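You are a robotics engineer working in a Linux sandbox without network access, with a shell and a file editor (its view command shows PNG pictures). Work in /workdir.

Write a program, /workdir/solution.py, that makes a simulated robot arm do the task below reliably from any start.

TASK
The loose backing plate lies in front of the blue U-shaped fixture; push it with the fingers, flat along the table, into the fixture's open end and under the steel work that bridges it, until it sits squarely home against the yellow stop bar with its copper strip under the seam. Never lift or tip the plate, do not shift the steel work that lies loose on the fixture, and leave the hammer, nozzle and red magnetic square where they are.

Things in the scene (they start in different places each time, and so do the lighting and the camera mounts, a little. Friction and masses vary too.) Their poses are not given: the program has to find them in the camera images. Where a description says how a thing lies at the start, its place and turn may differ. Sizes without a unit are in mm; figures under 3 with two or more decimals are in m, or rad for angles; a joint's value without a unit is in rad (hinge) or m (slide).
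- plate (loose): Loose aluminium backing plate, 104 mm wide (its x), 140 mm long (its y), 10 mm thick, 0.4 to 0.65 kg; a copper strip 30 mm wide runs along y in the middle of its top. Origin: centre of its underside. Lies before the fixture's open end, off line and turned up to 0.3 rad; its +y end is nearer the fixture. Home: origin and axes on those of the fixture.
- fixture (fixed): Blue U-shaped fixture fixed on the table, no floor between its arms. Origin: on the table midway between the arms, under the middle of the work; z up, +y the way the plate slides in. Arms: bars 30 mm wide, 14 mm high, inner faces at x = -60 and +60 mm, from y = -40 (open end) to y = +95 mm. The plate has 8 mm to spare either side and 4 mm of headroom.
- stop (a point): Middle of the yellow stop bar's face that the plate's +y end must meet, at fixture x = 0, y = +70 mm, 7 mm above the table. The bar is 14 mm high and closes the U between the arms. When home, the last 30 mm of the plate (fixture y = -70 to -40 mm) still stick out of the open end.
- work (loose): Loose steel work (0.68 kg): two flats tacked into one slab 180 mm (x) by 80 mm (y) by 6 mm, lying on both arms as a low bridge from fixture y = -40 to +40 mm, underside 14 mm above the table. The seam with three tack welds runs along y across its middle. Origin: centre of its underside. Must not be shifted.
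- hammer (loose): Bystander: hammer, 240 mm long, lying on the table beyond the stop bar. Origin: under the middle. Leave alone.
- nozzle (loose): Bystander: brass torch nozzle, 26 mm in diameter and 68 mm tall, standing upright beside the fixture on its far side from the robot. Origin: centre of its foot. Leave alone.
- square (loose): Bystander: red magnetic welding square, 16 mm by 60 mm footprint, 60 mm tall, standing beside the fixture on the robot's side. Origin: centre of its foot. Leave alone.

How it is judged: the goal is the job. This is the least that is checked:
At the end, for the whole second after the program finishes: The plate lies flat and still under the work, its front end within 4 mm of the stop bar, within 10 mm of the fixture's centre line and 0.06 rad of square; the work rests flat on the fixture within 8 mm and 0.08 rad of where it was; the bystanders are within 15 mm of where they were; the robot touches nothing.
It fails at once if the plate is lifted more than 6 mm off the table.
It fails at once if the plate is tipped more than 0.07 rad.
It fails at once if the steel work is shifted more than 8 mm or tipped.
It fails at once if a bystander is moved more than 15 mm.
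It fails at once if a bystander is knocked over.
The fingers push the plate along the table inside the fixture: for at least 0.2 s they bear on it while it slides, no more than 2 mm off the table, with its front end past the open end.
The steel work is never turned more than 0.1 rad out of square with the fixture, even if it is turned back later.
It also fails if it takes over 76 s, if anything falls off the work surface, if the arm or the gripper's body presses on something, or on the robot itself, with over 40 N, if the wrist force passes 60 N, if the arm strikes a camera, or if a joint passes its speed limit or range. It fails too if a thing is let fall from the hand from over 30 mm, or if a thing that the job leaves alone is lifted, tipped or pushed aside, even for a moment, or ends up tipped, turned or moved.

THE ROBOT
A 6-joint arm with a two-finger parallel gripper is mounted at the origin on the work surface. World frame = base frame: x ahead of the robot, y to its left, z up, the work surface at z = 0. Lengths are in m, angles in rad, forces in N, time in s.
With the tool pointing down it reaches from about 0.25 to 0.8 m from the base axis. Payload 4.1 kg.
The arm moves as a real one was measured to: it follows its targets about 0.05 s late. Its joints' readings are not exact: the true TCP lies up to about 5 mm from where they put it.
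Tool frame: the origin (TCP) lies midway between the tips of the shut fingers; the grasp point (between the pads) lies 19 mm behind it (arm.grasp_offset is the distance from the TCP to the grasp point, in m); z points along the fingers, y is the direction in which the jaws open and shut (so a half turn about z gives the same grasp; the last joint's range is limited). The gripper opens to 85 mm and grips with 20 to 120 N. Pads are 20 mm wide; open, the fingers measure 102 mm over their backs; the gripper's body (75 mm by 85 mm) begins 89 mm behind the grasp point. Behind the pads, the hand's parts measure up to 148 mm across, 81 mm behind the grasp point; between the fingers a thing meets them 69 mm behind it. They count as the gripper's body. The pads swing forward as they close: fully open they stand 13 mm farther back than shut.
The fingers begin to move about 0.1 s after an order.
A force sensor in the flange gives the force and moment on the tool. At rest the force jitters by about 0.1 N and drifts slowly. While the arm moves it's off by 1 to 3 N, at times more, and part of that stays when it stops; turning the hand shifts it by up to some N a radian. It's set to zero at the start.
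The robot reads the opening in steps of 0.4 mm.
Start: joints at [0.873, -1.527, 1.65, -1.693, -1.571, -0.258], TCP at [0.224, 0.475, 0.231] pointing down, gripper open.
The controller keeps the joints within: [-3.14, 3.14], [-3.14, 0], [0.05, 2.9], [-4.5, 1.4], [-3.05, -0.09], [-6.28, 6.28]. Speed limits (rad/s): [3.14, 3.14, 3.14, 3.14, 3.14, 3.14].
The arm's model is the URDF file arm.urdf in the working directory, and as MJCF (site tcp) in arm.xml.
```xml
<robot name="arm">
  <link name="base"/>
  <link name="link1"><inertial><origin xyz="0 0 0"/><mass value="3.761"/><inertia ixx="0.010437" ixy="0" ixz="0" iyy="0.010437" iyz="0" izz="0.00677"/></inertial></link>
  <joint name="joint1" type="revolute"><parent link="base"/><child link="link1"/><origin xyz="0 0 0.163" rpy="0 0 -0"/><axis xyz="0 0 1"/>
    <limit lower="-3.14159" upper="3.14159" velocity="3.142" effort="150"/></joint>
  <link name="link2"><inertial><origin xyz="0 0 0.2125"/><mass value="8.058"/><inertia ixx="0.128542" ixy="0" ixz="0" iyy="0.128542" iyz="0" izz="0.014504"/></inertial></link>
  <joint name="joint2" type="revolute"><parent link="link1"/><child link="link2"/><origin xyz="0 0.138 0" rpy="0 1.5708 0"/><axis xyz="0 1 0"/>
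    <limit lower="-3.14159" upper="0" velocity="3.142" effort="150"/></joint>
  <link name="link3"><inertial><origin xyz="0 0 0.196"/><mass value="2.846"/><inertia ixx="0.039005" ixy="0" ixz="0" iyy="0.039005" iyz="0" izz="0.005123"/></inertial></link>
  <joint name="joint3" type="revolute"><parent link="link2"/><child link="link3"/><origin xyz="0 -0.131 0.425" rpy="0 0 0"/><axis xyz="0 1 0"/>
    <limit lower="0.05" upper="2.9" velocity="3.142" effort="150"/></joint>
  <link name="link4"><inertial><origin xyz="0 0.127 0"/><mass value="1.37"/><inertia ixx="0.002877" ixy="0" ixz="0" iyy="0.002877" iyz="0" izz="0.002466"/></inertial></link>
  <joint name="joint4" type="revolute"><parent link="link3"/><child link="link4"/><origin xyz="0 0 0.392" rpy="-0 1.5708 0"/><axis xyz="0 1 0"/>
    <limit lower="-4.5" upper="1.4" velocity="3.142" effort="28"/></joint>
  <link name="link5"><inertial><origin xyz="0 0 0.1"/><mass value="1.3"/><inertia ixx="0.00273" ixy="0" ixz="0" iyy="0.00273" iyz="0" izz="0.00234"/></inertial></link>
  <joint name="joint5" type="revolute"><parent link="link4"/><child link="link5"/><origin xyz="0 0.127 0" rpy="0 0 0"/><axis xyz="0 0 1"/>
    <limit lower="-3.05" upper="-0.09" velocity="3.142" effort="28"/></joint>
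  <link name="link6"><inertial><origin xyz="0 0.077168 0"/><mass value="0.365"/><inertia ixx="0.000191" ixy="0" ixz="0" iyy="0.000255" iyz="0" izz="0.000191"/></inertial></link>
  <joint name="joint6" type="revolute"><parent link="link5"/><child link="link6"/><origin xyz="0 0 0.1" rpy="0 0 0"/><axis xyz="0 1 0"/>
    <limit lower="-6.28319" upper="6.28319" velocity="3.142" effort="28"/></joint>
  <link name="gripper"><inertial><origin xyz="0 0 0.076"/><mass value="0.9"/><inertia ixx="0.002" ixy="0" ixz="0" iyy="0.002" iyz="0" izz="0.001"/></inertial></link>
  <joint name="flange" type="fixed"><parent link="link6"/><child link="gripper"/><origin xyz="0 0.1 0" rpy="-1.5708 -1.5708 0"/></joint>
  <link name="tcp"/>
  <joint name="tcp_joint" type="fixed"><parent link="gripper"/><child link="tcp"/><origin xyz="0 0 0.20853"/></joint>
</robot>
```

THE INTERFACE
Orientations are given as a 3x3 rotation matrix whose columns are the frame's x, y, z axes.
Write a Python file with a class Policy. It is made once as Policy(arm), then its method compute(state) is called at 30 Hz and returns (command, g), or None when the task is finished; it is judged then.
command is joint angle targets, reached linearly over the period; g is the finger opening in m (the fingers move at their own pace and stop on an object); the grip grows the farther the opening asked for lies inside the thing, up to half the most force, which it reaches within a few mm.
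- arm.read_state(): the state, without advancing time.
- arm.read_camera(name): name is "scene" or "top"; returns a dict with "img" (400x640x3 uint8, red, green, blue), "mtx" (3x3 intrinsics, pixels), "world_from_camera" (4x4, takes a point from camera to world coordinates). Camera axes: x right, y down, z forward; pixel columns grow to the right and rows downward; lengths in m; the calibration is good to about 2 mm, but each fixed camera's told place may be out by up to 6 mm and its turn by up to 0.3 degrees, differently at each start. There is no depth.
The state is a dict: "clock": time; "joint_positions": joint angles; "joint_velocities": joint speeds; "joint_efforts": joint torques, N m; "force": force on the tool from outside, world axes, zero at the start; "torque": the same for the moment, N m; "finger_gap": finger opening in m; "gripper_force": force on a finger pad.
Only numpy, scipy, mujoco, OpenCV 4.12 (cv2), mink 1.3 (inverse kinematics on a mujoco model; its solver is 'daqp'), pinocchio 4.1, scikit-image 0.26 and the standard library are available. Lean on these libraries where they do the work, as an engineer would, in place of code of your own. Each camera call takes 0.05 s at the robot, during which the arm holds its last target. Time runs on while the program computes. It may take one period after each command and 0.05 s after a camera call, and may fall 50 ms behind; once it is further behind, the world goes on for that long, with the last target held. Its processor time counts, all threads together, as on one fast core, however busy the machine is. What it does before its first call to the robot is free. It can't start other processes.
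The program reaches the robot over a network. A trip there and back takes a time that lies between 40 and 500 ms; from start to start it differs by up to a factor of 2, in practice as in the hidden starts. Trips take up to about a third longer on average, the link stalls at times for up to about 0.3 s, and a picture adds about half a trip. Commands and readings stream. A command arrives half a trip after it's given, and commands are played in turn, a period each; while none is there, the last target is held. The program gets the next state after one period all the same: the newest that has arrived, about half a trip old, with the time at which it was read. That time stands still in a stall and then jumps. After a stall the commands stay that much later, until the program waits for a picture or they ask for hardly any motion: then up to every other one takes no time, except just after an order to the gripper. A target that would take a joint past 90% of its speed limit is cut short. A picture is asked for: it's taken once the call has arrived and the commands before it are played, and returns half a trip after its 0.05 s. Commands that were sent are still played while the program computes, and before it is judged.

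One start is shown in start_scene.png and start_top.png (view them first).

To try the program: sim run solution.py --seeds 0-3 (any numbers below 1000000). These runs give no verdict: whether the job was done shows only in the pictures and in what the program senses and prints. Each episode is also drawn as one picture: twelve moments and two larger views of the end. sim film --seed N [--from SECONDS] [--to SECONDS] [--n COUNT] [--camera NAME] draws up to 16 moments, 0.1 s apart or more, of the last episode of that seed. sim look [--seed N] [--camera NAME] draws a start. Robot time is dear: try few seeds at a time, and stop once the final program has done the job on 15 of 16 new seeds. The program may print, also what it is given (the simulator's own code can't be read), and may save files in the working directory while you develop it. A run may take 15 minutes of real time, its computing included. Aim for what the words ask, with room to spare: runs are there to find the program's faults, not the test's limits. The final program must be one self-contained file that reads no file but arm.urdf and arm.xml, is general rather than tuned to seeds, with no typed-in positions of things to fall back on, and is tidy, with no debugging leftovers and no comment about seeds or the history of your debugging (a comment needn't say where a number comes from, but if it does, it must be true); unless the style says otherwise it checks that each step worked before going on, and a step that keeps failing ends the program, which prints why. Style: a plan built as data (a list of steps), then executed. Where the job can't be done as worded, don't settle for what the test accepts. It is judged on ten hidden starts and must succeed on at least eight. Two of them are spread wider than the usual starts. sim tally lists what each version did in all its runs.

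View /workdir/start_scene.png

View /workdir/start_top.png

```bash
cd /workdir; ls -la; cat arm.xml; sim --help; nproc
```

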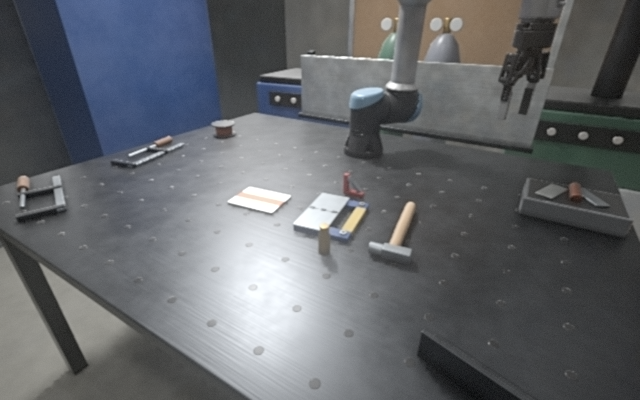

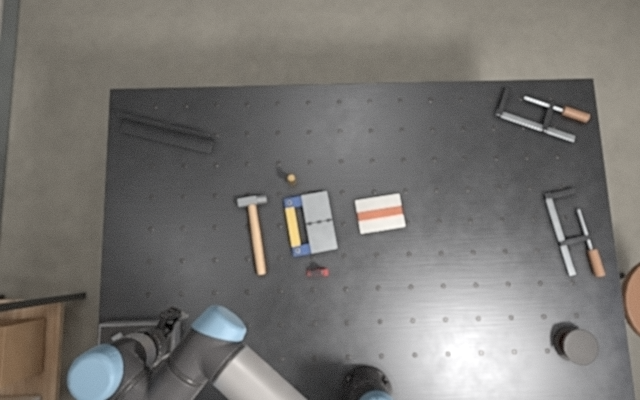

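```text
total 664
drwxr-xr-x  3 agent agent   4096 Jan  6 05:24 .
drwxr-xr-x 23 root  root    4096 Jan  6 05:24 ..
-rw-r--r--  1 agent agent   2854 Jan  1  1970 arm.urdf
-rw-r--r--  1 agent agent   1909 Jan  1  1970 arm.xml
drwxr-xr-x  2 agent agent   4096 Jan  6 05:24 pics
-rw-r--r--  1 agent agent 324027 Jan  1  1970 start_scene.png
-rw-r--r--  1 agent agent 328717 Jan  1  1970 start_top.png
<mujoco model="arm">
  <compiler angle="radian" eulerseq="XYZ"/>
  <worldbody>
    <body name="link1" pos="0 0 0.163" euler="0 0 -0">
      <joint name="joint1" axis="0 0 1" range="-3.14159 3.14159" armature="2.92"/>
      <inertial pos="0 0 0" mass="3.761" fullinertia="0.010437 0.010437 0.00677 0 0 0"/>
      <body name="link2" pos="0 0.138 0" euler="0 1.5708 0">
        <joint name="joint2" axis="0 1 0" range="-3.14159 0" armature="2.92"/>
        <inertial pos="0 0 0.2125" mass="8.058" fullinertia="0.128542 0.128542 0.014504 0 0 0"/>
        <body name="link3" pos="0 -0.131 0.425" euler="0 0 0">
          <joint name="joint3" axis="0 1 0" range="0.05 2.9" armature="2.59"/>
          <inertial pos="0 0 0.196" mass="2.846" fullinertia="0.039005 0.039005 0.005123 0 0 0"/>
          <body name="link4" pos="0 0 0.392" euler="-0 1.5708 0">
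            <joint name="joint4" axis="0 1 0" range="-4.5 1.4" armature="0.303"/>
            <inertial pos="0 0.127 0" mass="1.37" fullinertia="0.002877 0.002877 0.002466 0 0 0"/>
            <body name="link5" pos="0 0.127 0" euler="0 0 0">
              <joint name="joint5" axis="0 0 1" range="-3.05 -0.09" armature="0.298"/>
              <inertial pos="0 0 0.1" mass="1.3" fullinertia="0.00273 0.00273 0.00234 0 0 0"/>
              <body name="link6" pos="0 0 0.1" euler="0 0 0">
                <joint name="joint6" axis="0 1 0" range="-6.28319 6.28319" armature="0.292"/>
                <inertial pos="0 0.077168 0" mass="0.365" fullinertia="0.000191 0.000255 0.000191 0 0 0"/>
                <body name="gripper" pos="0 0.1 0" euler="-1.5708 -1.5708 0">
                  <inertial pos="0 0 0.076" mass="0.9" diaginertia="0.002 0.002 0.001"/>
                  <site name="tcp" pos="0 0 0.20853"/>
                </body>
              </body>
            </body>
          </body>
        </body>
      </body>
    </body>
  </worldbody>
</mujoco>usage: sim [-h] {run,look,film,tally} ...

positional arguments:
  {run,look,film,tally}

options:
  -h, --help            show this help message and exit
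4
```

```bash
cd /workdir; for c in run look film tally; do sim $c --help; done; sim tally
mkdir -p dev data
cat > dev/grab.py <<'E'
import numpy as np, pickle, time, os
class Policy:
    def __init__(s, arm):
        s.arm=arm
    def compute(s, st):
        d={'st':st}
        for k in range(2):
            for n in ('top','scene'):
                d[n+str(k)]=s.arm.read_camera(n)
                print(n, s.arm.read_state()['clock'])
        key='%.5f'%d['top0']['world_from_camera'][0,3]
        pickle.dump(d,open('data/g_%s.pkl'%key,'wb'))
        print(key, st, s.arm.grasp_offset, [a for a in dir(s.arm) if a[0]!='_'])
        print(d['top0']['mtx'],d['top0']['world_from_camera'],d['scene0']['mtx'],d['scene0']['world_from_camera'])
        return None
E
time sim run dev/grab.py --seeds 0-1; ls data pics
```

```text
usage: sim run [-h] [--seeds SEEDS] [--film] program

positional arguments:
  program

options:
  -h, --help     show this help message and exit
  --seeds SEEDS
  --film
usage: sim look [-h] [--seed SEED] [--camera CAMERA]

options:
  -h, --help       show this help message and exit
  --seed SEED
  --camera CAMERA
usage: sim film [-h] [--seed SEED] [--from START] [--to STOP] [--n N]
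                [--camera CAMERA]

options:
  -h, --help       show this help message and exit
  --seed SEED
  --from START
  --to STOP
  --n N
  --camera CAMERA
usage: sim tally [-h] [program]

positional arguments:
  program

options:
  -h, --help  show this help message and exit
no runs yet
seed 0: ran (1.97 s)
  peaks (forces smoothed over 0.04 s; joint_speed as a share of its limit): {'wrist_N': 0.02, 'joint_speed': 0.0}
  printed:
    top 0.1333
    scene 0.2917
    top 0.4667
    scene 0.625
    0.38651 {'clock': 0.0, 'joint_positions': array([ 0.872904, -1.527096,  1.649604, -1.6932  , -1.5708  , -0.258108]), 'joint_velocities': array([ 0.00132587, -0.00081379, -0.00302466, -0.00085681, -0.00283348,
            0.00028162]), 'joint_efforts': array([ 1.78531083e-02, -2.51131793e+01, -2.29599997e+01, -2.54197155e+00,
           -2.23879858e-03,  8.79086902e-03]), 'force': array([0., 0., 0.]), 'torque': array([-4.07764706e-05, -5.73737968e-04,  3.47060064e-04]), 'gripper_force': 0.0, 'finger_gap': 0.085442} 0.0188 ['Unreachable', 'grasp_offset', 'read_camera', 'read_state']
    [[380.39291722   0.         320.2188937 ]
     [  0.         380.39291722 208.90321332]
     [  0.           0.           1.        ]] [[-0.00732045 -0.9892249   0.14622076  0.38651465]
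     [-0.9999715   0.00697156 -0.00289836  0.12961454]
     [ 0.00184775 -0.14623781 -0.98924774  1.17196969]
     [ 0.          0.          0.          1.        ]] [[334.89345093   0.         319.91028599]
     [  0.         334.89345093 202.62830938]
     [  0.           0.           1.        ]] [[-0.52350429  0.43029821 -0.73538201  1.14891173]
     [ 0.85198218  0.27282561 -0.44686972  0.51094187]
     [ 0.00834381 -0.86047059 -0.50943179  0.45647185]
     [ 0.          0.          0.          1.        ]]
seed 1: ran (1.87 s)
  peaks (forces smoothed over 0.04 s; joint_speed as a share of its limit): {'wrist_N': 0.02, 'joint_speed': 0.0}
  printed:
    top 0.1167
    scene 0.2583
    top 0.3917
    scene 0.5417
    0.36812 {'clock': 0.0, 'joint_positions': array([ 0.872904, -1.527096,  1.649604, -1.6932  , -1.5708  , -0.258096]), 'joint_velocities': array([-0.00061928,  0.0005574 , -0.00260979,  0.0001968 ,  0.00257926,
            0.00273595]), 'joint_efforts': array([ 2.26261645e-02, -2.51420419e+01, -2.29491059e+01, -2.53870282e+00,
            2.20836338e-02,  2.04835515e-02]), 'force': array([0., 0., 0.]), 'torque': array([0.00664995, 0.00443304, 0.00250577]), 'gripper_force': 0.0, 'finger_gap': 0.085442} 0.0188 ['Unreachable', 'grasp_offset', 'read_camera', 'read_state']
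    [[380.39291722   0.         320.2188937 ]
     [  0.         380.39291722 208.90321332]
     [  0.           0.           1.        ]] [[-2.02936562e-02 -9.87862059e-01  1.54002338e-01  3.68119754e-01]
     [-9.99790365e-01  2.04703033e-02 -4.38733582e-04  1.39868416e-01]
     [-2.71906631e-03 -1.53978957e-01 -9.88070386e-01  1.19368142e+00]
     [ 0.00000000e+00  0.00000000e+00  0.00000000e+00  1.00000000e+00]] [[334.89345093   0.         319.91028599]
     [  0.         334.89345093 202.62830938]
     [  0.           0.           1.        ]] [[-0.48937006  0.42078559 -0.7638432   1.15211362]
     [ 0.87205029  0.24287327 -0.424901    0.48727163]
     [ 0.00672487 -0.87404351 -0.4858011   0.41965584]
     [ 0.          0.          0.          1.        ]]
2 run
data:
g_0.36812.pkl
g_0.38651.pkl

pics:

real	0m3.464s
user	0m0.025s
sys	0m0.008s
```

```bash
cd /workdir; sed -i '/print(/d' dev/grab.py; sim run dev/grab.py --seeds 2-11 | grep seed; cat > dev/rect.py <<'E'
import numpy as np, pickle, glob, cv2
def rect(c,z,x0=0.25,x1=0.8,y0=-0.25,y1=0.45,res=0.001):
    xs=np.arange(x1,x0,-res); ys=np.arange(y1,y0,-res)
    X,Y=np.meshgrid(xs,ys,indexing='ij')
    P=np.stack([X,Y,np.full_like(X,z),np.ones_like(X)],-1)@np.linalg.inv(c['world_from_camera']).T
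    uv=P[...,:3]@c['mtx'].T; uv=(uv[...,:2]/uv[...,2:]).astype('f4')
    return cv2.remap(c['img'],uv[...,0],uv[...,1],cv2.INTER_CUBIC)
if __name__=='__main__':
  fs=sorted(glob.glob('data/g_*'))
  ims=[rect(pickle.load(open(f,'rb'))['top0'],0.012,y0=-.35,res=0.0016) for f in fs]
  cv2.imwrite('pics/tops.png',np.vstack([np.hstack(ims[i:i+3]) for i in range(0,12,3)])[...,::-1])
  ims=[rect(pickle.load(open(f,'rb'))['scene0'],0.012,y0=-.35,res=0.0016) for f in fs]
  cv2.imwrite('pics/scenes.png',np.vstack([np.hstack(ims[i:i+3]) for i in range(0,12,3)])[...,::-1])
  d=pickle.load(open(fs[0],'rb'))
  cv2.imwrite('pics/z.png',np.vstack([cv2.resize(d['top0']['img'][140:290,210:450],None,fx=5,fy=5,interpolation=cv2.INTER_NEAREST),cv2.resize(d['scene0']['img'][150:300,200:440],None,fx=5,fy=5,interpolation=cv2.INTER_NEAREST)])[...,::-1])
  print(np.std(d['top0']['img'].astype(float)-d['top1']['img']))
E
python3 dev/rect.py
```

View /workdir/pics/tops.png

View /workdir/pics/scenes.png

View /workdir/pics/z.png

```text
seed 2: ran (2.13 s)
seed 3: ran (1.87 s)
seed 4: ran (2.0 s)
seed 5: ran (1.94 s)
seed 6: ran (1.86 s)
seed 7: ran (1.87 s)
seed 8: ran (1.99 s)
seed 9: ran (1.86 s)
seed 10: ran (2.18 s)
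seed 11: ran (2.09 s)
3.1128667827675214
```

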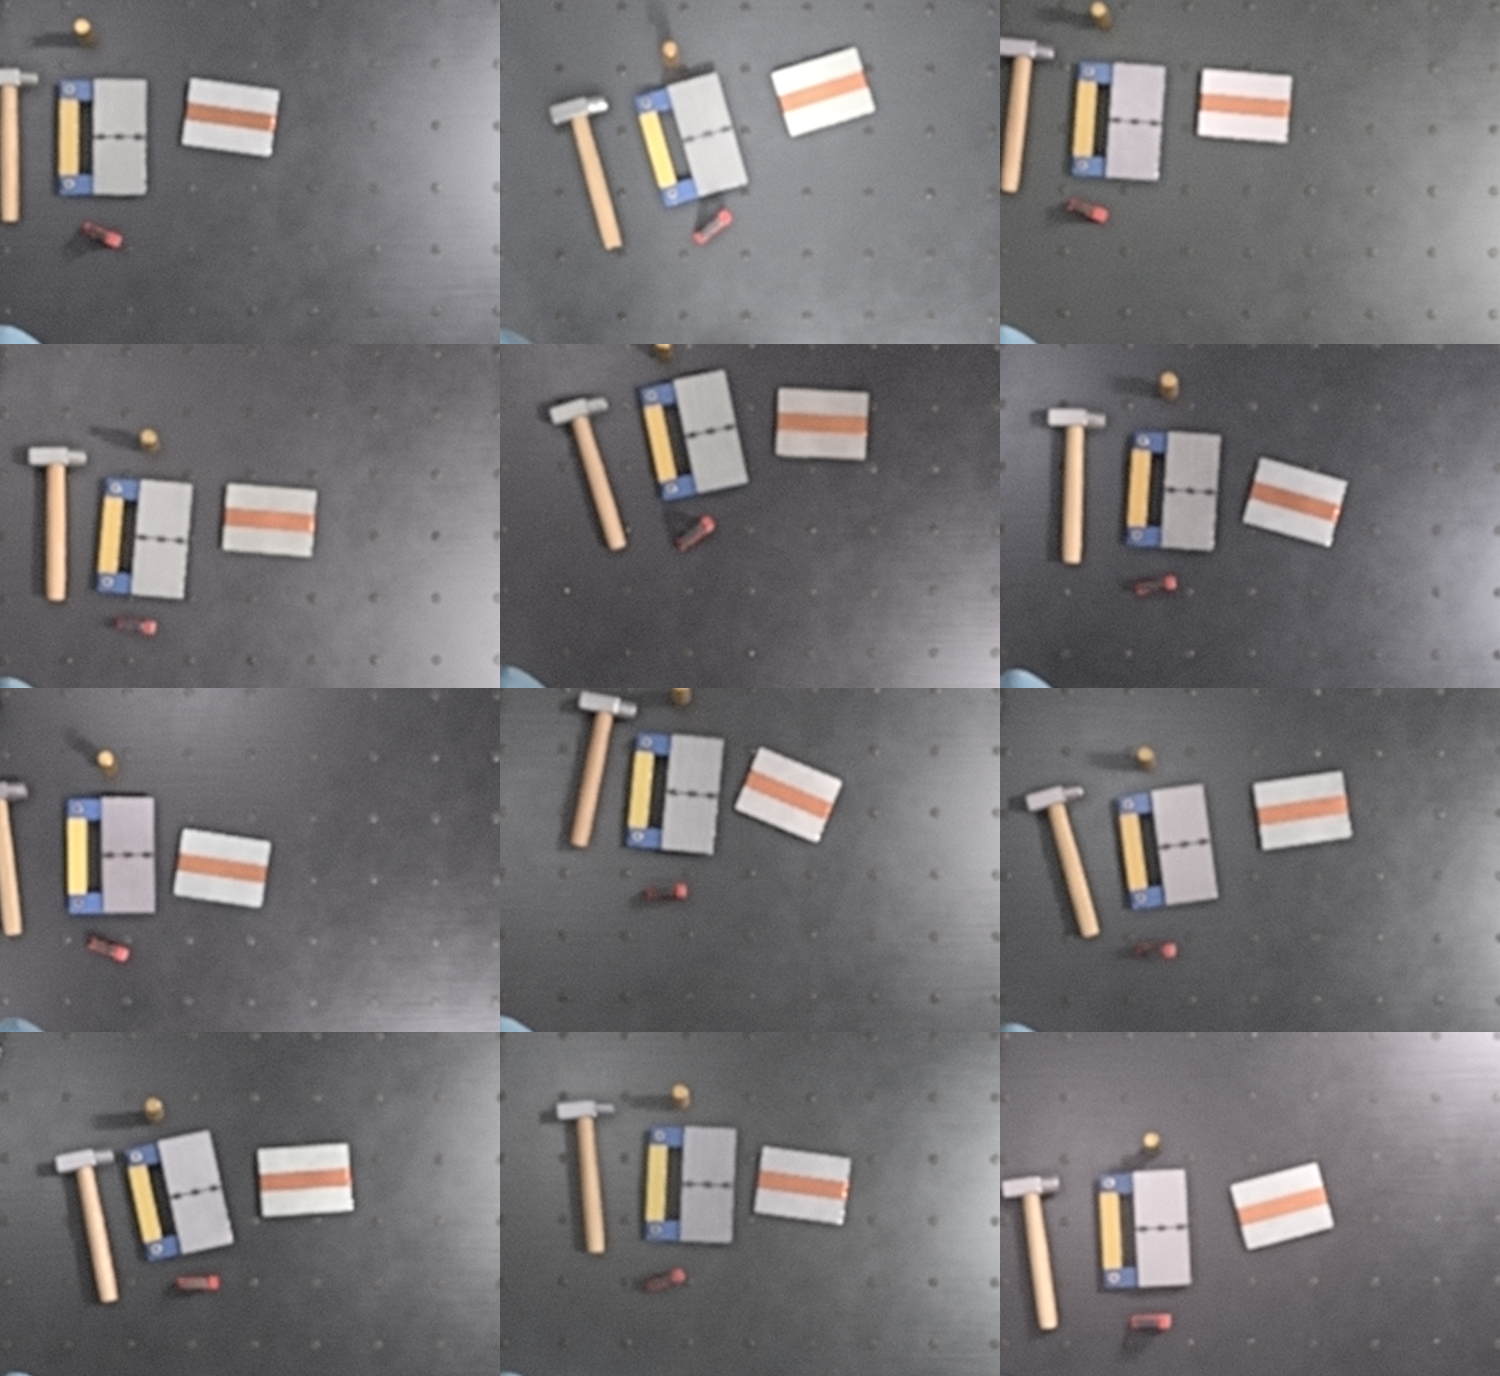

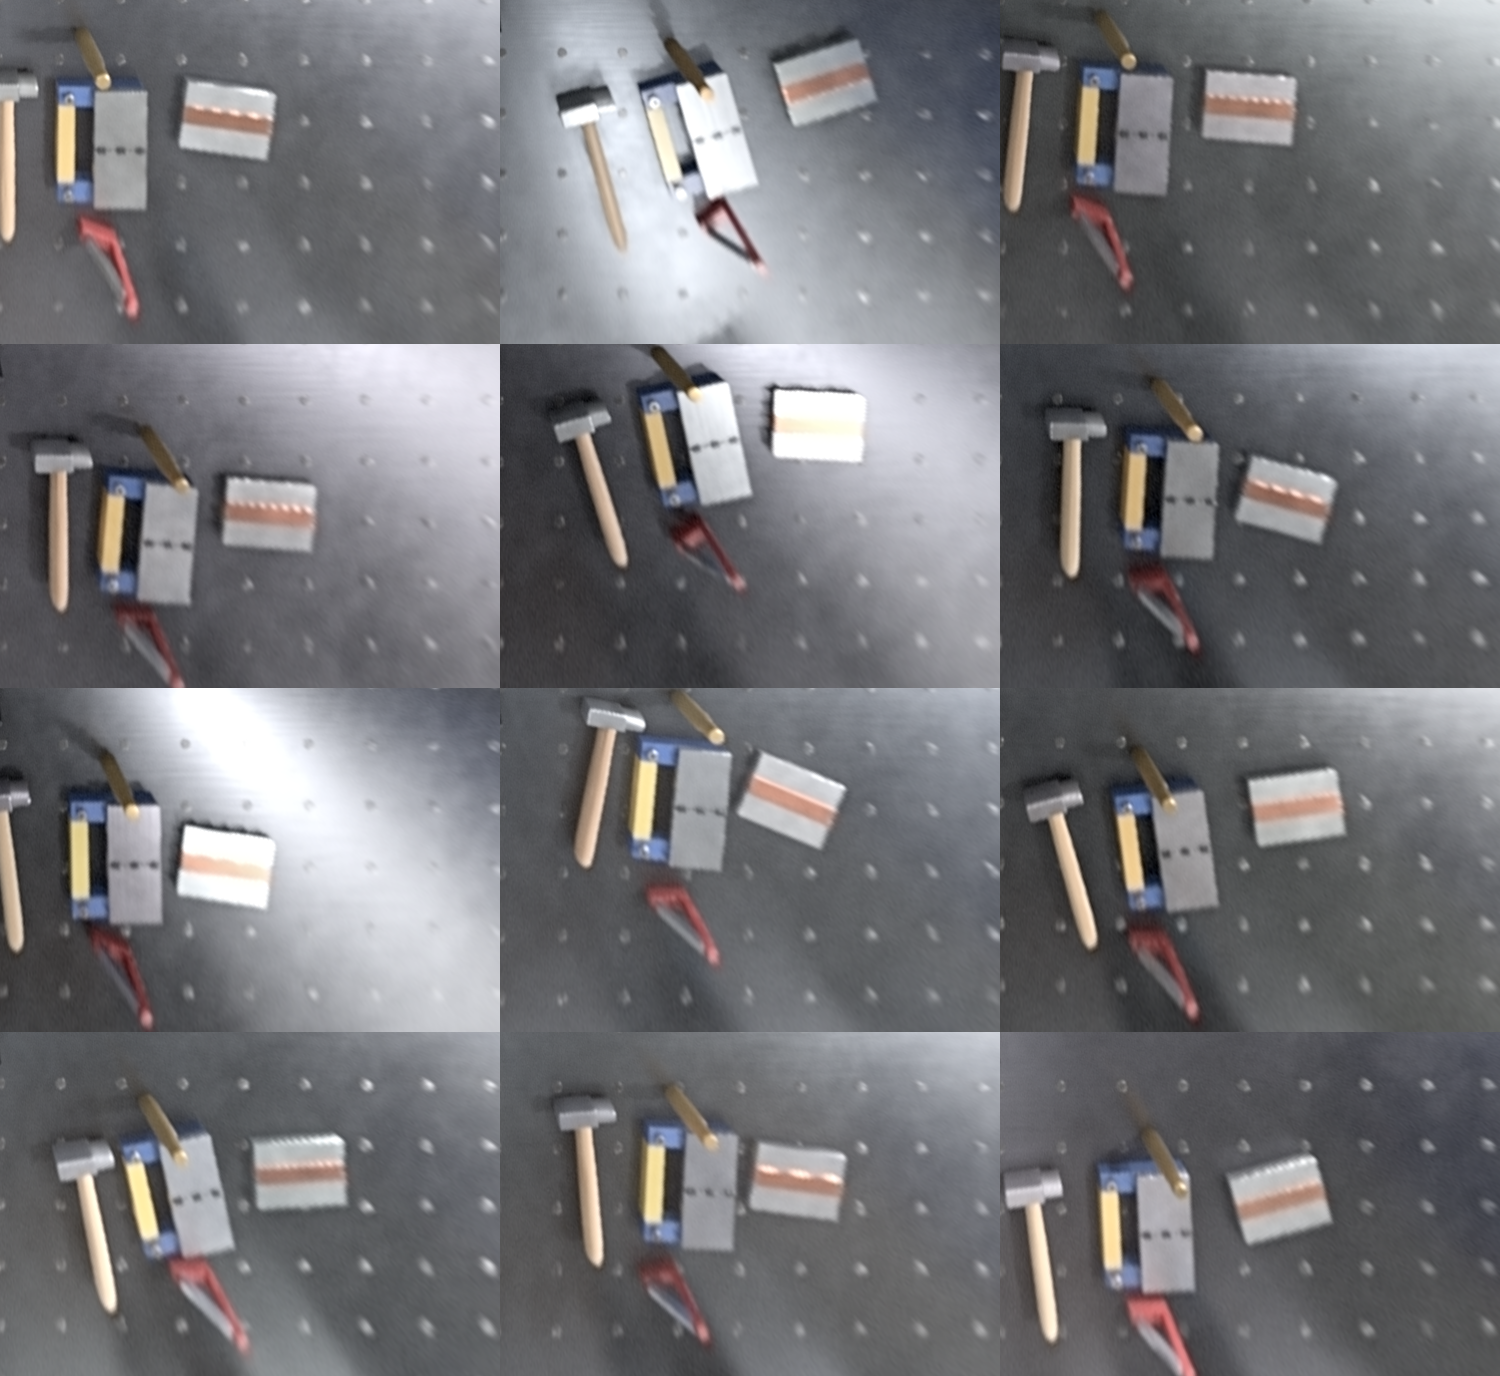

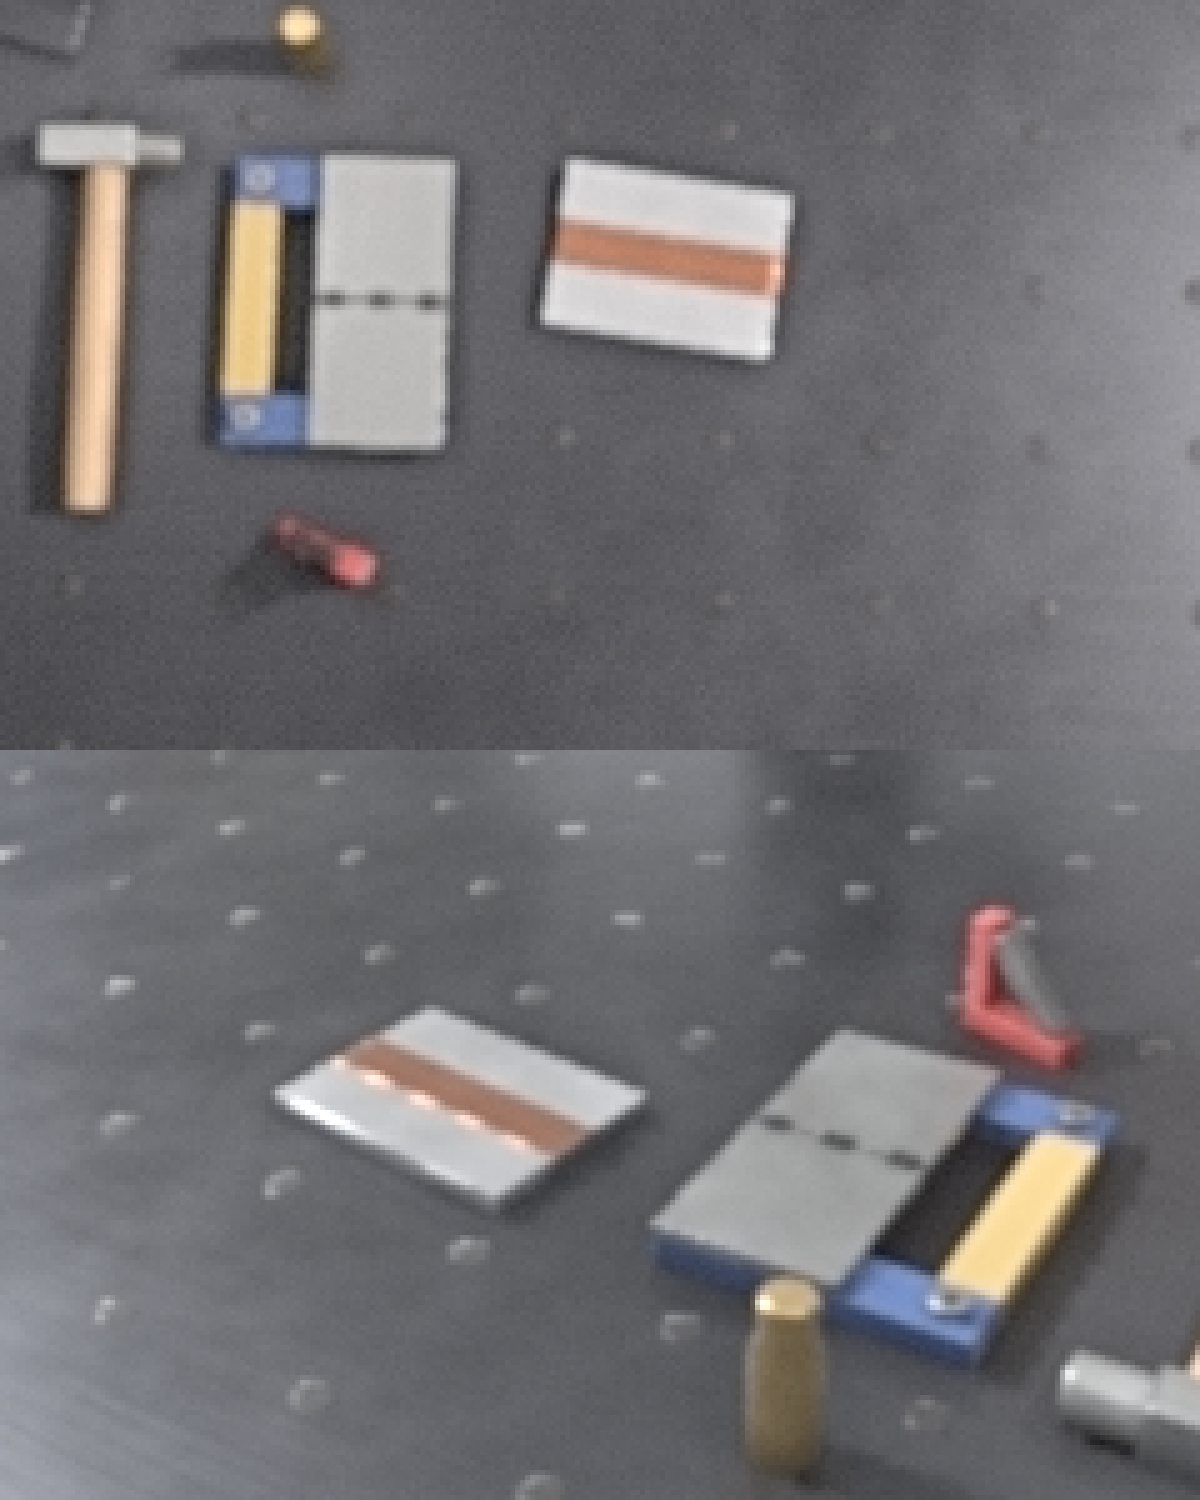

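```bash
cd /workdir; cat > dev/vision.py <<'E'
from dataclasses import dataclass
from typing import Callable

import cv2
import mink
import mujoco
import numpy as np
from scipy.ndimage import gaussian_filter1d, map_coordinates
from scipy.optimize import least_squares

# Sizes of the things, in m, each in its own frame.
PLATE_X, PLATE_Y, PLATE_Z = 0.052, 0.070, 0.010    # half width, half length, thickness
STRIP_X = 0.015
ARM_IN, ARM_OUT, ARM_Z = 0.060, 0.090, 0.014
MOUTH_Y, STOP_Y, BACK_Y = -0.040, 0.070, 0.095
WORK_X, WORK_Y, WORK_Z = 0.090, 0.040, 0.020


class StepFailed(Exception):
    """A step did not do what it should; the message says why."""


# ---------------------------------------------------------------- planar poses (x, y, yaw)

def rot(yaw):
    c, s = np.cos(yaw), np.sin(yaw)
    return np.array([[c, -s], [s, c]])


def wrap(angle):
    return (angle + np.pi) % (2 * np.pi) - np.pi


def place(pose, points):
    """Points given in the frame `pose`, expressed in its parent frame."""
    return np.asarray(points) @ rot(pose[2]).T + pose[:2]


def compose(frame, pose):
    return np.append(place(frame, pose[:2]), wrap(frame[2] + pose[2]))


def relative(frame, pose):
    return np.append((pose[:2] - frame[:2]) @ rot(frame[2]), wrap(pose[2] - frame[2]))


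def corners(half_x, half_y):
    return np.array([[-1, -1], [1, -1], [1, 1], [-1, 1]]) * [half_x, half_y]


# ---------------------------------------------------------------- vision

LIGHT, RED, YELLOW = range(3)       # the channels of a Picture
OPPONENT = np.array([[1 / 3, 1 / 3, 1 / 3], [1.5, -0.75, -0.75], [0.75, 0.75, -1.5]], np.float32)
COLOURS = {"table": (85, 85, 85), "aluminium": (205, 205, 205), "copper": (205, 135, 105),
           "steel": (175, 175, 175), "blue": (95, 120, 180), "yellow": (235, 205, 125)}
CELL = 0.004                        # grid of the coarse search


def template(x_range, y_range, patches):
    """A sketch of a thing from above, and the place of its first cell in the thing's frame."""
    x, y = np.meshgrid(np.arange(*x_range, CELL), np.arange(*y_range, CELL))
    image = np.full(x.shape + (3,), COLOURS["table"], np.float32)
    for colour, x0, x1, y0, y1 in patches:
        image[(x0 <= x) & (x <= x1) & (y0 <= y) & (y <= y1)] = COLOURS[colour]
    return cv2.GaussianBlur(image @ OPPONENT.T, (0, 0), 0.7), np.array([x_range[0], y_range[0]])


def edge_points(edges):
    """Rows (x, y, z, nx, ny, channel) along edges; the channel's value rises along the normal."""
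    rows = []
    for start, end, z, normal, channel in edges:
        count = int(np.linalg.norm(np.subtract(end, start)) / 0.003) + 1
        rows += [(*point, z, *normal, channel) for point in np.linspace(start, end, count)]
    return np.array(rows)


def outline(half_x, half_y, z, inset=0.006):
    """The edges of a light rectangle on a darker ground."""
    x, y = half_x - inset, half_y - inset
    return [edge for s in (-1, 1) for edge in (
        ((s * half_x, -y), (s * half_x, y), z, (-s, 0), LIGHT),
        ((-x, s * half_y), (x, s * half_y), z, (0, -s), LIGHT))]


PLATE_EDGES = edge_points(outline(PLATE_X, PLATE_Y, PLATE_Z) + [
    ((s * STRIP_X, -0.064), (s * STRIP_X, 0.064), PLATE_Z, (-s, 0), RED) for s in (-1, 1)])
WORK_EDGES = edge_points(outline(WORK_X, WORK_Y, WORK_Z))
FRAME_EDGES = edge_points(
    [((-0.054, y), (0.054, y), ARM_Z, (0, s), YELLOW) for y, s in ((STOP_Y, 1), (BACK_Y, -1))]
    + [((s * x, y0), (s * x, 0.090), ARM_Z, (s * n, 0), YELLOW)
       for s in (-1, 1) for x, y0, n in ((ARM_IN, 0.075, -1), (ARM_OUT, 0.046, 1))])


class Picture:
    """One picture from the top camera, in opponent colours."""

    def __init__(self, shot):
        self.channels = shot["img"].astype(np.float32) @ OPPONENT.T
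        self.eye = shot["world_from_camera"][:3, 3]
        self.projection = shot["mtx"] @ np.linalg.inv(shot["world_from_camera"])[:3]

    def search(self, sketch, z, centre, radius, yaws):
        """The pose, within `radius` of `centre`, at which the sketch matches best, and its score."""
        image, first_cell = sketch
        size = tuple(int(n + 2 * radius / CELL) for n in image.shape[1::-1])
        best_pose, best_score = None, -1.0
        for yaw in yaws:
            grid = np.array([*centre, yaw])
            table_from_cell = np.zeros((4, 3))
            table_from_cell[:2, :2] = rot(yaw) * CELL
            table_from_cell[:, 2] = *place(grid, first_cell - radius), z, 1
            view = cv2.warpPerspective(self.channels, self.projection @ table_from_cell, size,
                                       flags=cv2.INTER_LINEAR | cv2.WARP_INVERSE_MAP,
                                       borderMode=cv2.BORDER_REPLICATE)
            _, score, _, cell = cv2.minMaxLoc(cv2.matchTemplate(view, image, cv2.TM_CCOEFF_NORMED))
            if score > best_score:
                best_pose, best_score = np.append(place(grid, np.array(cell) * CELL - radius), yaw), score
        return best_pose, best_score

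    def fit(self, edges, pose):
        """Refine a pose on the thing's edges; also gives the share of edge points that agree."""
        rows = np.arange(len(edges))
        for reach in (0.009, 0.005, 0.004):
            steps = np.arange(-reach, reach + 1e-6, 0.00025)
            normals = edges[:, 3:5] @ rot(pose[2]).T
            probes = place(pose, edges[:, :2])[:, None] + steps[:, None] * normals[:, None]
            ones = np.ones(probes.shape[:2])
            u, v, w = np.moveaxis(np.dstack([probes, edges[:, 2:3] * ones, ones]) @ self.projection.T, 2, 0)
            values = map_coordinates(self.channels, [v / w, u / w, edges[:, 5:6] * ones], order=1)
            slope = gaussian_filter1d(values, 5, axis=1, order=1, mode="nearest")
            peak = slope.argmax(axis=1)
            found, seen = probes[rows, peak], slope[rows, peak] > 0.4

            def misses(p):
                return np.sum((place(p, edges[:, :2]) - found) * normals, axis=1) * seen

            pose = least_squares(misses, pose, loss="soft_l1", f_scale=0.001, x_scale=[1, 1, 15]).x
        self.last = misses(pose), seen
        return pose, np.mean(seen & (np.abs(misses(pose)) < 0.0025))

    def find_fixture(self):
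        sketch = template((-0.102, 0.103), (-0.052, 0.108), [
            ("blue", -ARM_OUT, -ARM_IN, MOUTH_Y, BACK_Y), ("blue", ARM_IN, ARM_OUT, MOUTH_Y, BACK_Y),
            ("yellow", -ARM_IN, ARM_IN, STOP_Y, BACK_Y), ("steel", -WORK_X, WORK_X, -WORK_Y, WORK_Y)])
        ray = np.linalg.solve(self.projection[:, [0, 1, 3]], [*np.array(self.channels.shape[1::-1]) / 2, 1])
        pose, _ = self.search(sketch, ARM_Z, ray[:2] / ray[2], 0.40, np.arange(-np.pi, np.pi, 0.15))
        pose, score = self.search(sketch, ARM_Z, pose[:2], 0.02, pose[2] + np.linspace(-0.15, 0.15, 11))
        pose, share = self.fit(np.vstack([WORK_EDGES, FRAME_EDGES]), pose)
        self.q = score, share
        if score < 0.5 or share < 0.6:
            raise StepFailed(f"no clear view of the fixture (match {score:.2f}, edges {share:.2f})")
        return pose

    def find_plate(self, fixture, expected, radius):
        """The plate's pose in the fixture's frame, looked for within `radius` of `expected`."""
        front = np.clip(MOUTH_Y - expected[1] - 0.01, -PLATE_Y + 0.024, PLATE_Y + 0.012)
        sketch = template((-0.066, 0.067), (-0.084, front), [
            ("aluminium", -PLATE_X, PLATE_X, -PLATE_Y, PLATE_Y), ("copper", -STRIP_X, STRIP_X, -PLATE_Y, PLATE_Y)])
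        pose, score = self.search(sketch, PLATE_Z, place(fixture, expected[:2]), radius,
                                  fixture[2] + np.linspace(-0.72, 0.72, 37))
        x, y = place(relative(fixture, pose), PLATE_EDGES[:, :2]).T
        in_the_open = (y < MOUTH_Y - 0.008) | ((np.abs(x) < 0.03) & (y > WORK_Y + 0.008) & (y < STOP_Y - 0.006))
        pose, share = self.fit(PLATE_EDGES[in_the_open], pose)
        self.q = score, share
        if score < 0.55 or share < 0.6:
            raise StepFailed(f"no clear view of the plate (match {score:.2f}, edges {share:.2f})")
        return relative(fixture, pose)
E
cat > dev/tv.py <<'E'
import sys; sys.path.insert(0,'dev')
from vision import *
import pickle,glob,time
np.set_printoptions(precision=1,suppress=True,linewidth=200)
cv2.setNumThreads(1)
for f in sorted(glob.glob('data/g_*')):
    d=pickle.load(open(f,'rb'))
    for k in ('top0','top1'):
        p=Picture(d[k]); t=time.time(); F=p.find_fixture(); q=p.q; t1=time.time()
        P=p.find_plate(F,np.array([0,-.18,0]),.12); t2=time.time()
        m=p.last[0]; 
        import itertools
        grp=[np.mean(m[(PLATE_EDGES[:,3]==a)&(PLATE_EDGES[:,4]==b)&(PLATE_EDGES[:,5]==c)]) for a,b,c in ((1,0,0),(-1,0,0),(0,1,0),(0,-1,0),(1,0,1),(-1,0,1))] if len(m)==len(PLATE_EDGES) else []
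        W,_=p.fit(WORK_EDGES,F); R,_=p.fit(FRAME_EDGES,F)
        print(F*1e3,P*1e3,'W',relative(F,W)*1e3,'R',relative(F,R)*1e3,np.array(q+p.q)*100,np.array(grp)*1e3,'%.2f %.2f'%(t1-t,t2-t1))
E
python3 dev/tv.py
```

```text
[580.  258.2  -6.9] [  34.7 -176.6 -136.2] W [-0.1  0.1  2.2] R [-0.6 -0.6 -8.7] [ 89.  100.   93.3 100. ] [ 1.5  1.5  1.6  1.6 -1.1 -1.1] 0.36 0.09
[580.2 258.2  -6.9] [  34.5 -176.5 -134.5] W [-0.1  0.1  2.3] R [-0.5 -0.7 -6.4] [ 89.  100.   93.5 100. ] [ 1.5  1.5  1.6  1.6 -1.  -1. ] 0.35 0.08
[583.8 118.7 281.1] [  16.5 -197.6   20. ] W [ 0.2  0.  -0.2] R [-0.4  0.1 -3.7] [ 90.9 100.   96.4 100. ] [1.9 1.4 0.8 0.8 0.1 0.2] 0.33 0.08
[583.8 118.7 281.1] [  16.6 -197.6   20.4] W [ 0.3 -0.  -0.1] R [-0.6  0.2 -6.6] [ 90.9 100.   96.3 100. ] [1.9 1.4 0.8 0.8 0.1 0.2] 0.32 0.08
[604.3 233.  -70.8] [  39.8 -172.   -11.6] W [-0.   0.1 -0.3] R [-0.1 -0.7 -1.1] [ 89.1 100.   95.4 100. ] [ 1.3  1.5  1.4  1.5 -0.7 -0.7] 0.33 0.08
[604.3 232.9 -71.1] [  39.9 -171.9  -12.2] W [0.  0.1 0.3] R [-0.1 -0.7 -1.3] [ 89.1 100.   95.4 100. ] [ 1.3  1.4  1.4  1.6 -0.7 -0.7] 0.32 0.08
[487.8 191.6 -84.7] [  45.7 -168.9    5.3] W [-0.   0.1  0.3] R [-0.6 -0.3 -6.5] [ 89.8 100.   95.1 100. ] [ 1.3  1.3  1.6  1.7 -0.8 -0.8] 0.32 0.08
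[487.6 191.5 -84.3] [  45.8 -168.9    4.1] W [0.1 0.1 0.1] R [ -1.2  -0.4 -13.9] [ 89.8 100.   95.  100. ] [ 1.3  1.3  1.6  1.6 -0.7 -0.7] 0.32 0.08
[658.9 113.7 208.4] [ -22.9 -177.6 -262.8] W [0.1 0.  0.1] R [-0.7  0.  -8.2] [ 89.2 100.   94.7 100. ] [ 1.4  1.6  1.7  1.8 -0.6 -0.7] 0.31 0.08
[659.  113.7 210.7] [ -23.3 -177.4 -256.5] W [ 0.  -0.  -0.3] R [-0.1  0.1 -0.7] [ 89.2 100.   95.  100. ] [ 1.5  1.5  1.8  1.8 -0.5 -0.5] 0.31 0.08
[564.4 145.8 -63.4] [  -5.2 -168.3 -211.2] W [-0.2 -0.1  1.3] R [-0.4  0.3 -5.8] [ 88.6  99.6  94.6 100. ] [ 1.6  1.6  1.9  1.9 -0.9 -0.9] 0.32 0.08
[564.2 145.8 -63.4] [  -5.  -168.2 -211.6] W [-0.1 -0.1  0.8] R [-0.4  0.2 -5.1] [88.7 99.6 94.5 99.6] [ 1.6  1.6  1.9  1.9 -1.  -0.9] 0.33 0.08
[532.4 244.7  13.8] [ -21.8 -149.4 -163.8] W [0.1 0.  0.1] R [-0.5 -0.4 -5.5] [ 90.4 100.   95.3 100. ] [ 1.5  1.5  1.1  1.2 -0.9 -0.9] 0.33 0.08
[532.5 244.7  13.7] [ -21.8 -149.3 -164.5] W [-0.   0.   0.6] R [-0.6 -0.5 -6.9] [ 90.4 100.   95.3 100. ] [ 1.6  1.4  1.1  1.2 -0.9 -0.8] 0.34 0.08
[629.4 143.  -96.5] [  15.5 -153.7 -298.4] W [-0.2  0.   1.7] R [-0.1 -0.1 -3.4] [ 89.8 100.   95.6 100. ] [ 1.7  1.5  1.5  1.6 -0.9 -0.8] 0.32 0.08
[629.2 143.1 -98. ] [  15.9 -153.7 -295.7] W [-0.1  0.   1.5] R [ -0.8  -0.  -10.6] [ 89.8 100.   95.6 100. ] [ 1.7  1.6  1.6  1.6 -0.9 -0.8] 0.33 0.08
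[549.4 155.6 134.3] [  30.  -194.9   10.9] W [-0.  0.  1.] R [-0.6 -0.1 -7.2] [ 89.1 100.   95.3 100. ] [ 1.6  1.6  1.6  1.7 -0.8 -0.7] 0.32 0.08
[549.3 155.5 134.5] [  30.1 -194.9    7.6] W [ 0.1  0.  -0.2] R [-0.6  0.  -8. ] [ 89.1 100.   95.2 100. ] [ 1.6  1.5  1.6  1.7 -0.7 -0.7] 0.32 0.08
[543.7 138.  217.8] [ -17.9 -176.4 -149.5] W [-0.2 -0.  -0.8] R [0.1 0.2 1. ] [ 86.6 100.   93.  100. ] [ 1.8  1.7  1.9  1.9 -1.1 -1. ] 0.32 0.08
[543.7 138.1 214.5] [ -17.4 -176.5 -147.2] W [-0.1 -0.1  0.8] R [-0.6  0.2 -6.3] [ 86.6 100.   92.9  99.6] [ 1.8  1.7  1.9  1.9 -1.  -0.9] 0.32 0.08
[555.2 118.1 -39.5] [   6.6 -151.8  -98.6] W [0.  0.  1.2] R [ -1.2  -0.1 -17.2] [ 89.8 100.   96.3 100. ] [ 1.3  1.   1.4  1.3 -0.9 -0.7] 0.33 0.09
[555.4 118.  -40.7] [   6.6 -151.8  -99.3] W [-0.1  0.   1.9] R [ 0.  -0.3 -1.6] [ 89.8 100.   96.4 100. ] [ 1.2  1.   1.4  1.4 -0.8 -0.8] 0.33 0.08
[486.5 191.3  49.7] [  26.6 -194.   214.3] W [0.1 0.1 0.2] R [-0.5 -0.3 -6.9] [ 87.7 100.   96.1 100. ] [ 1.7  1.5  1.6  1.7 -0.7 -0.6] 0.34 0.09
[486.4 191.4  48.5] [  26.9 -194.   215. ] W [0.1 0.1 0.4] R [-0.3 -0.4 -4.4] [ 87.7 100.   96.2 100. ] [ 1.8  1.5  1.6  1.6 -0.7 -0.7] 0.32 0.08
```

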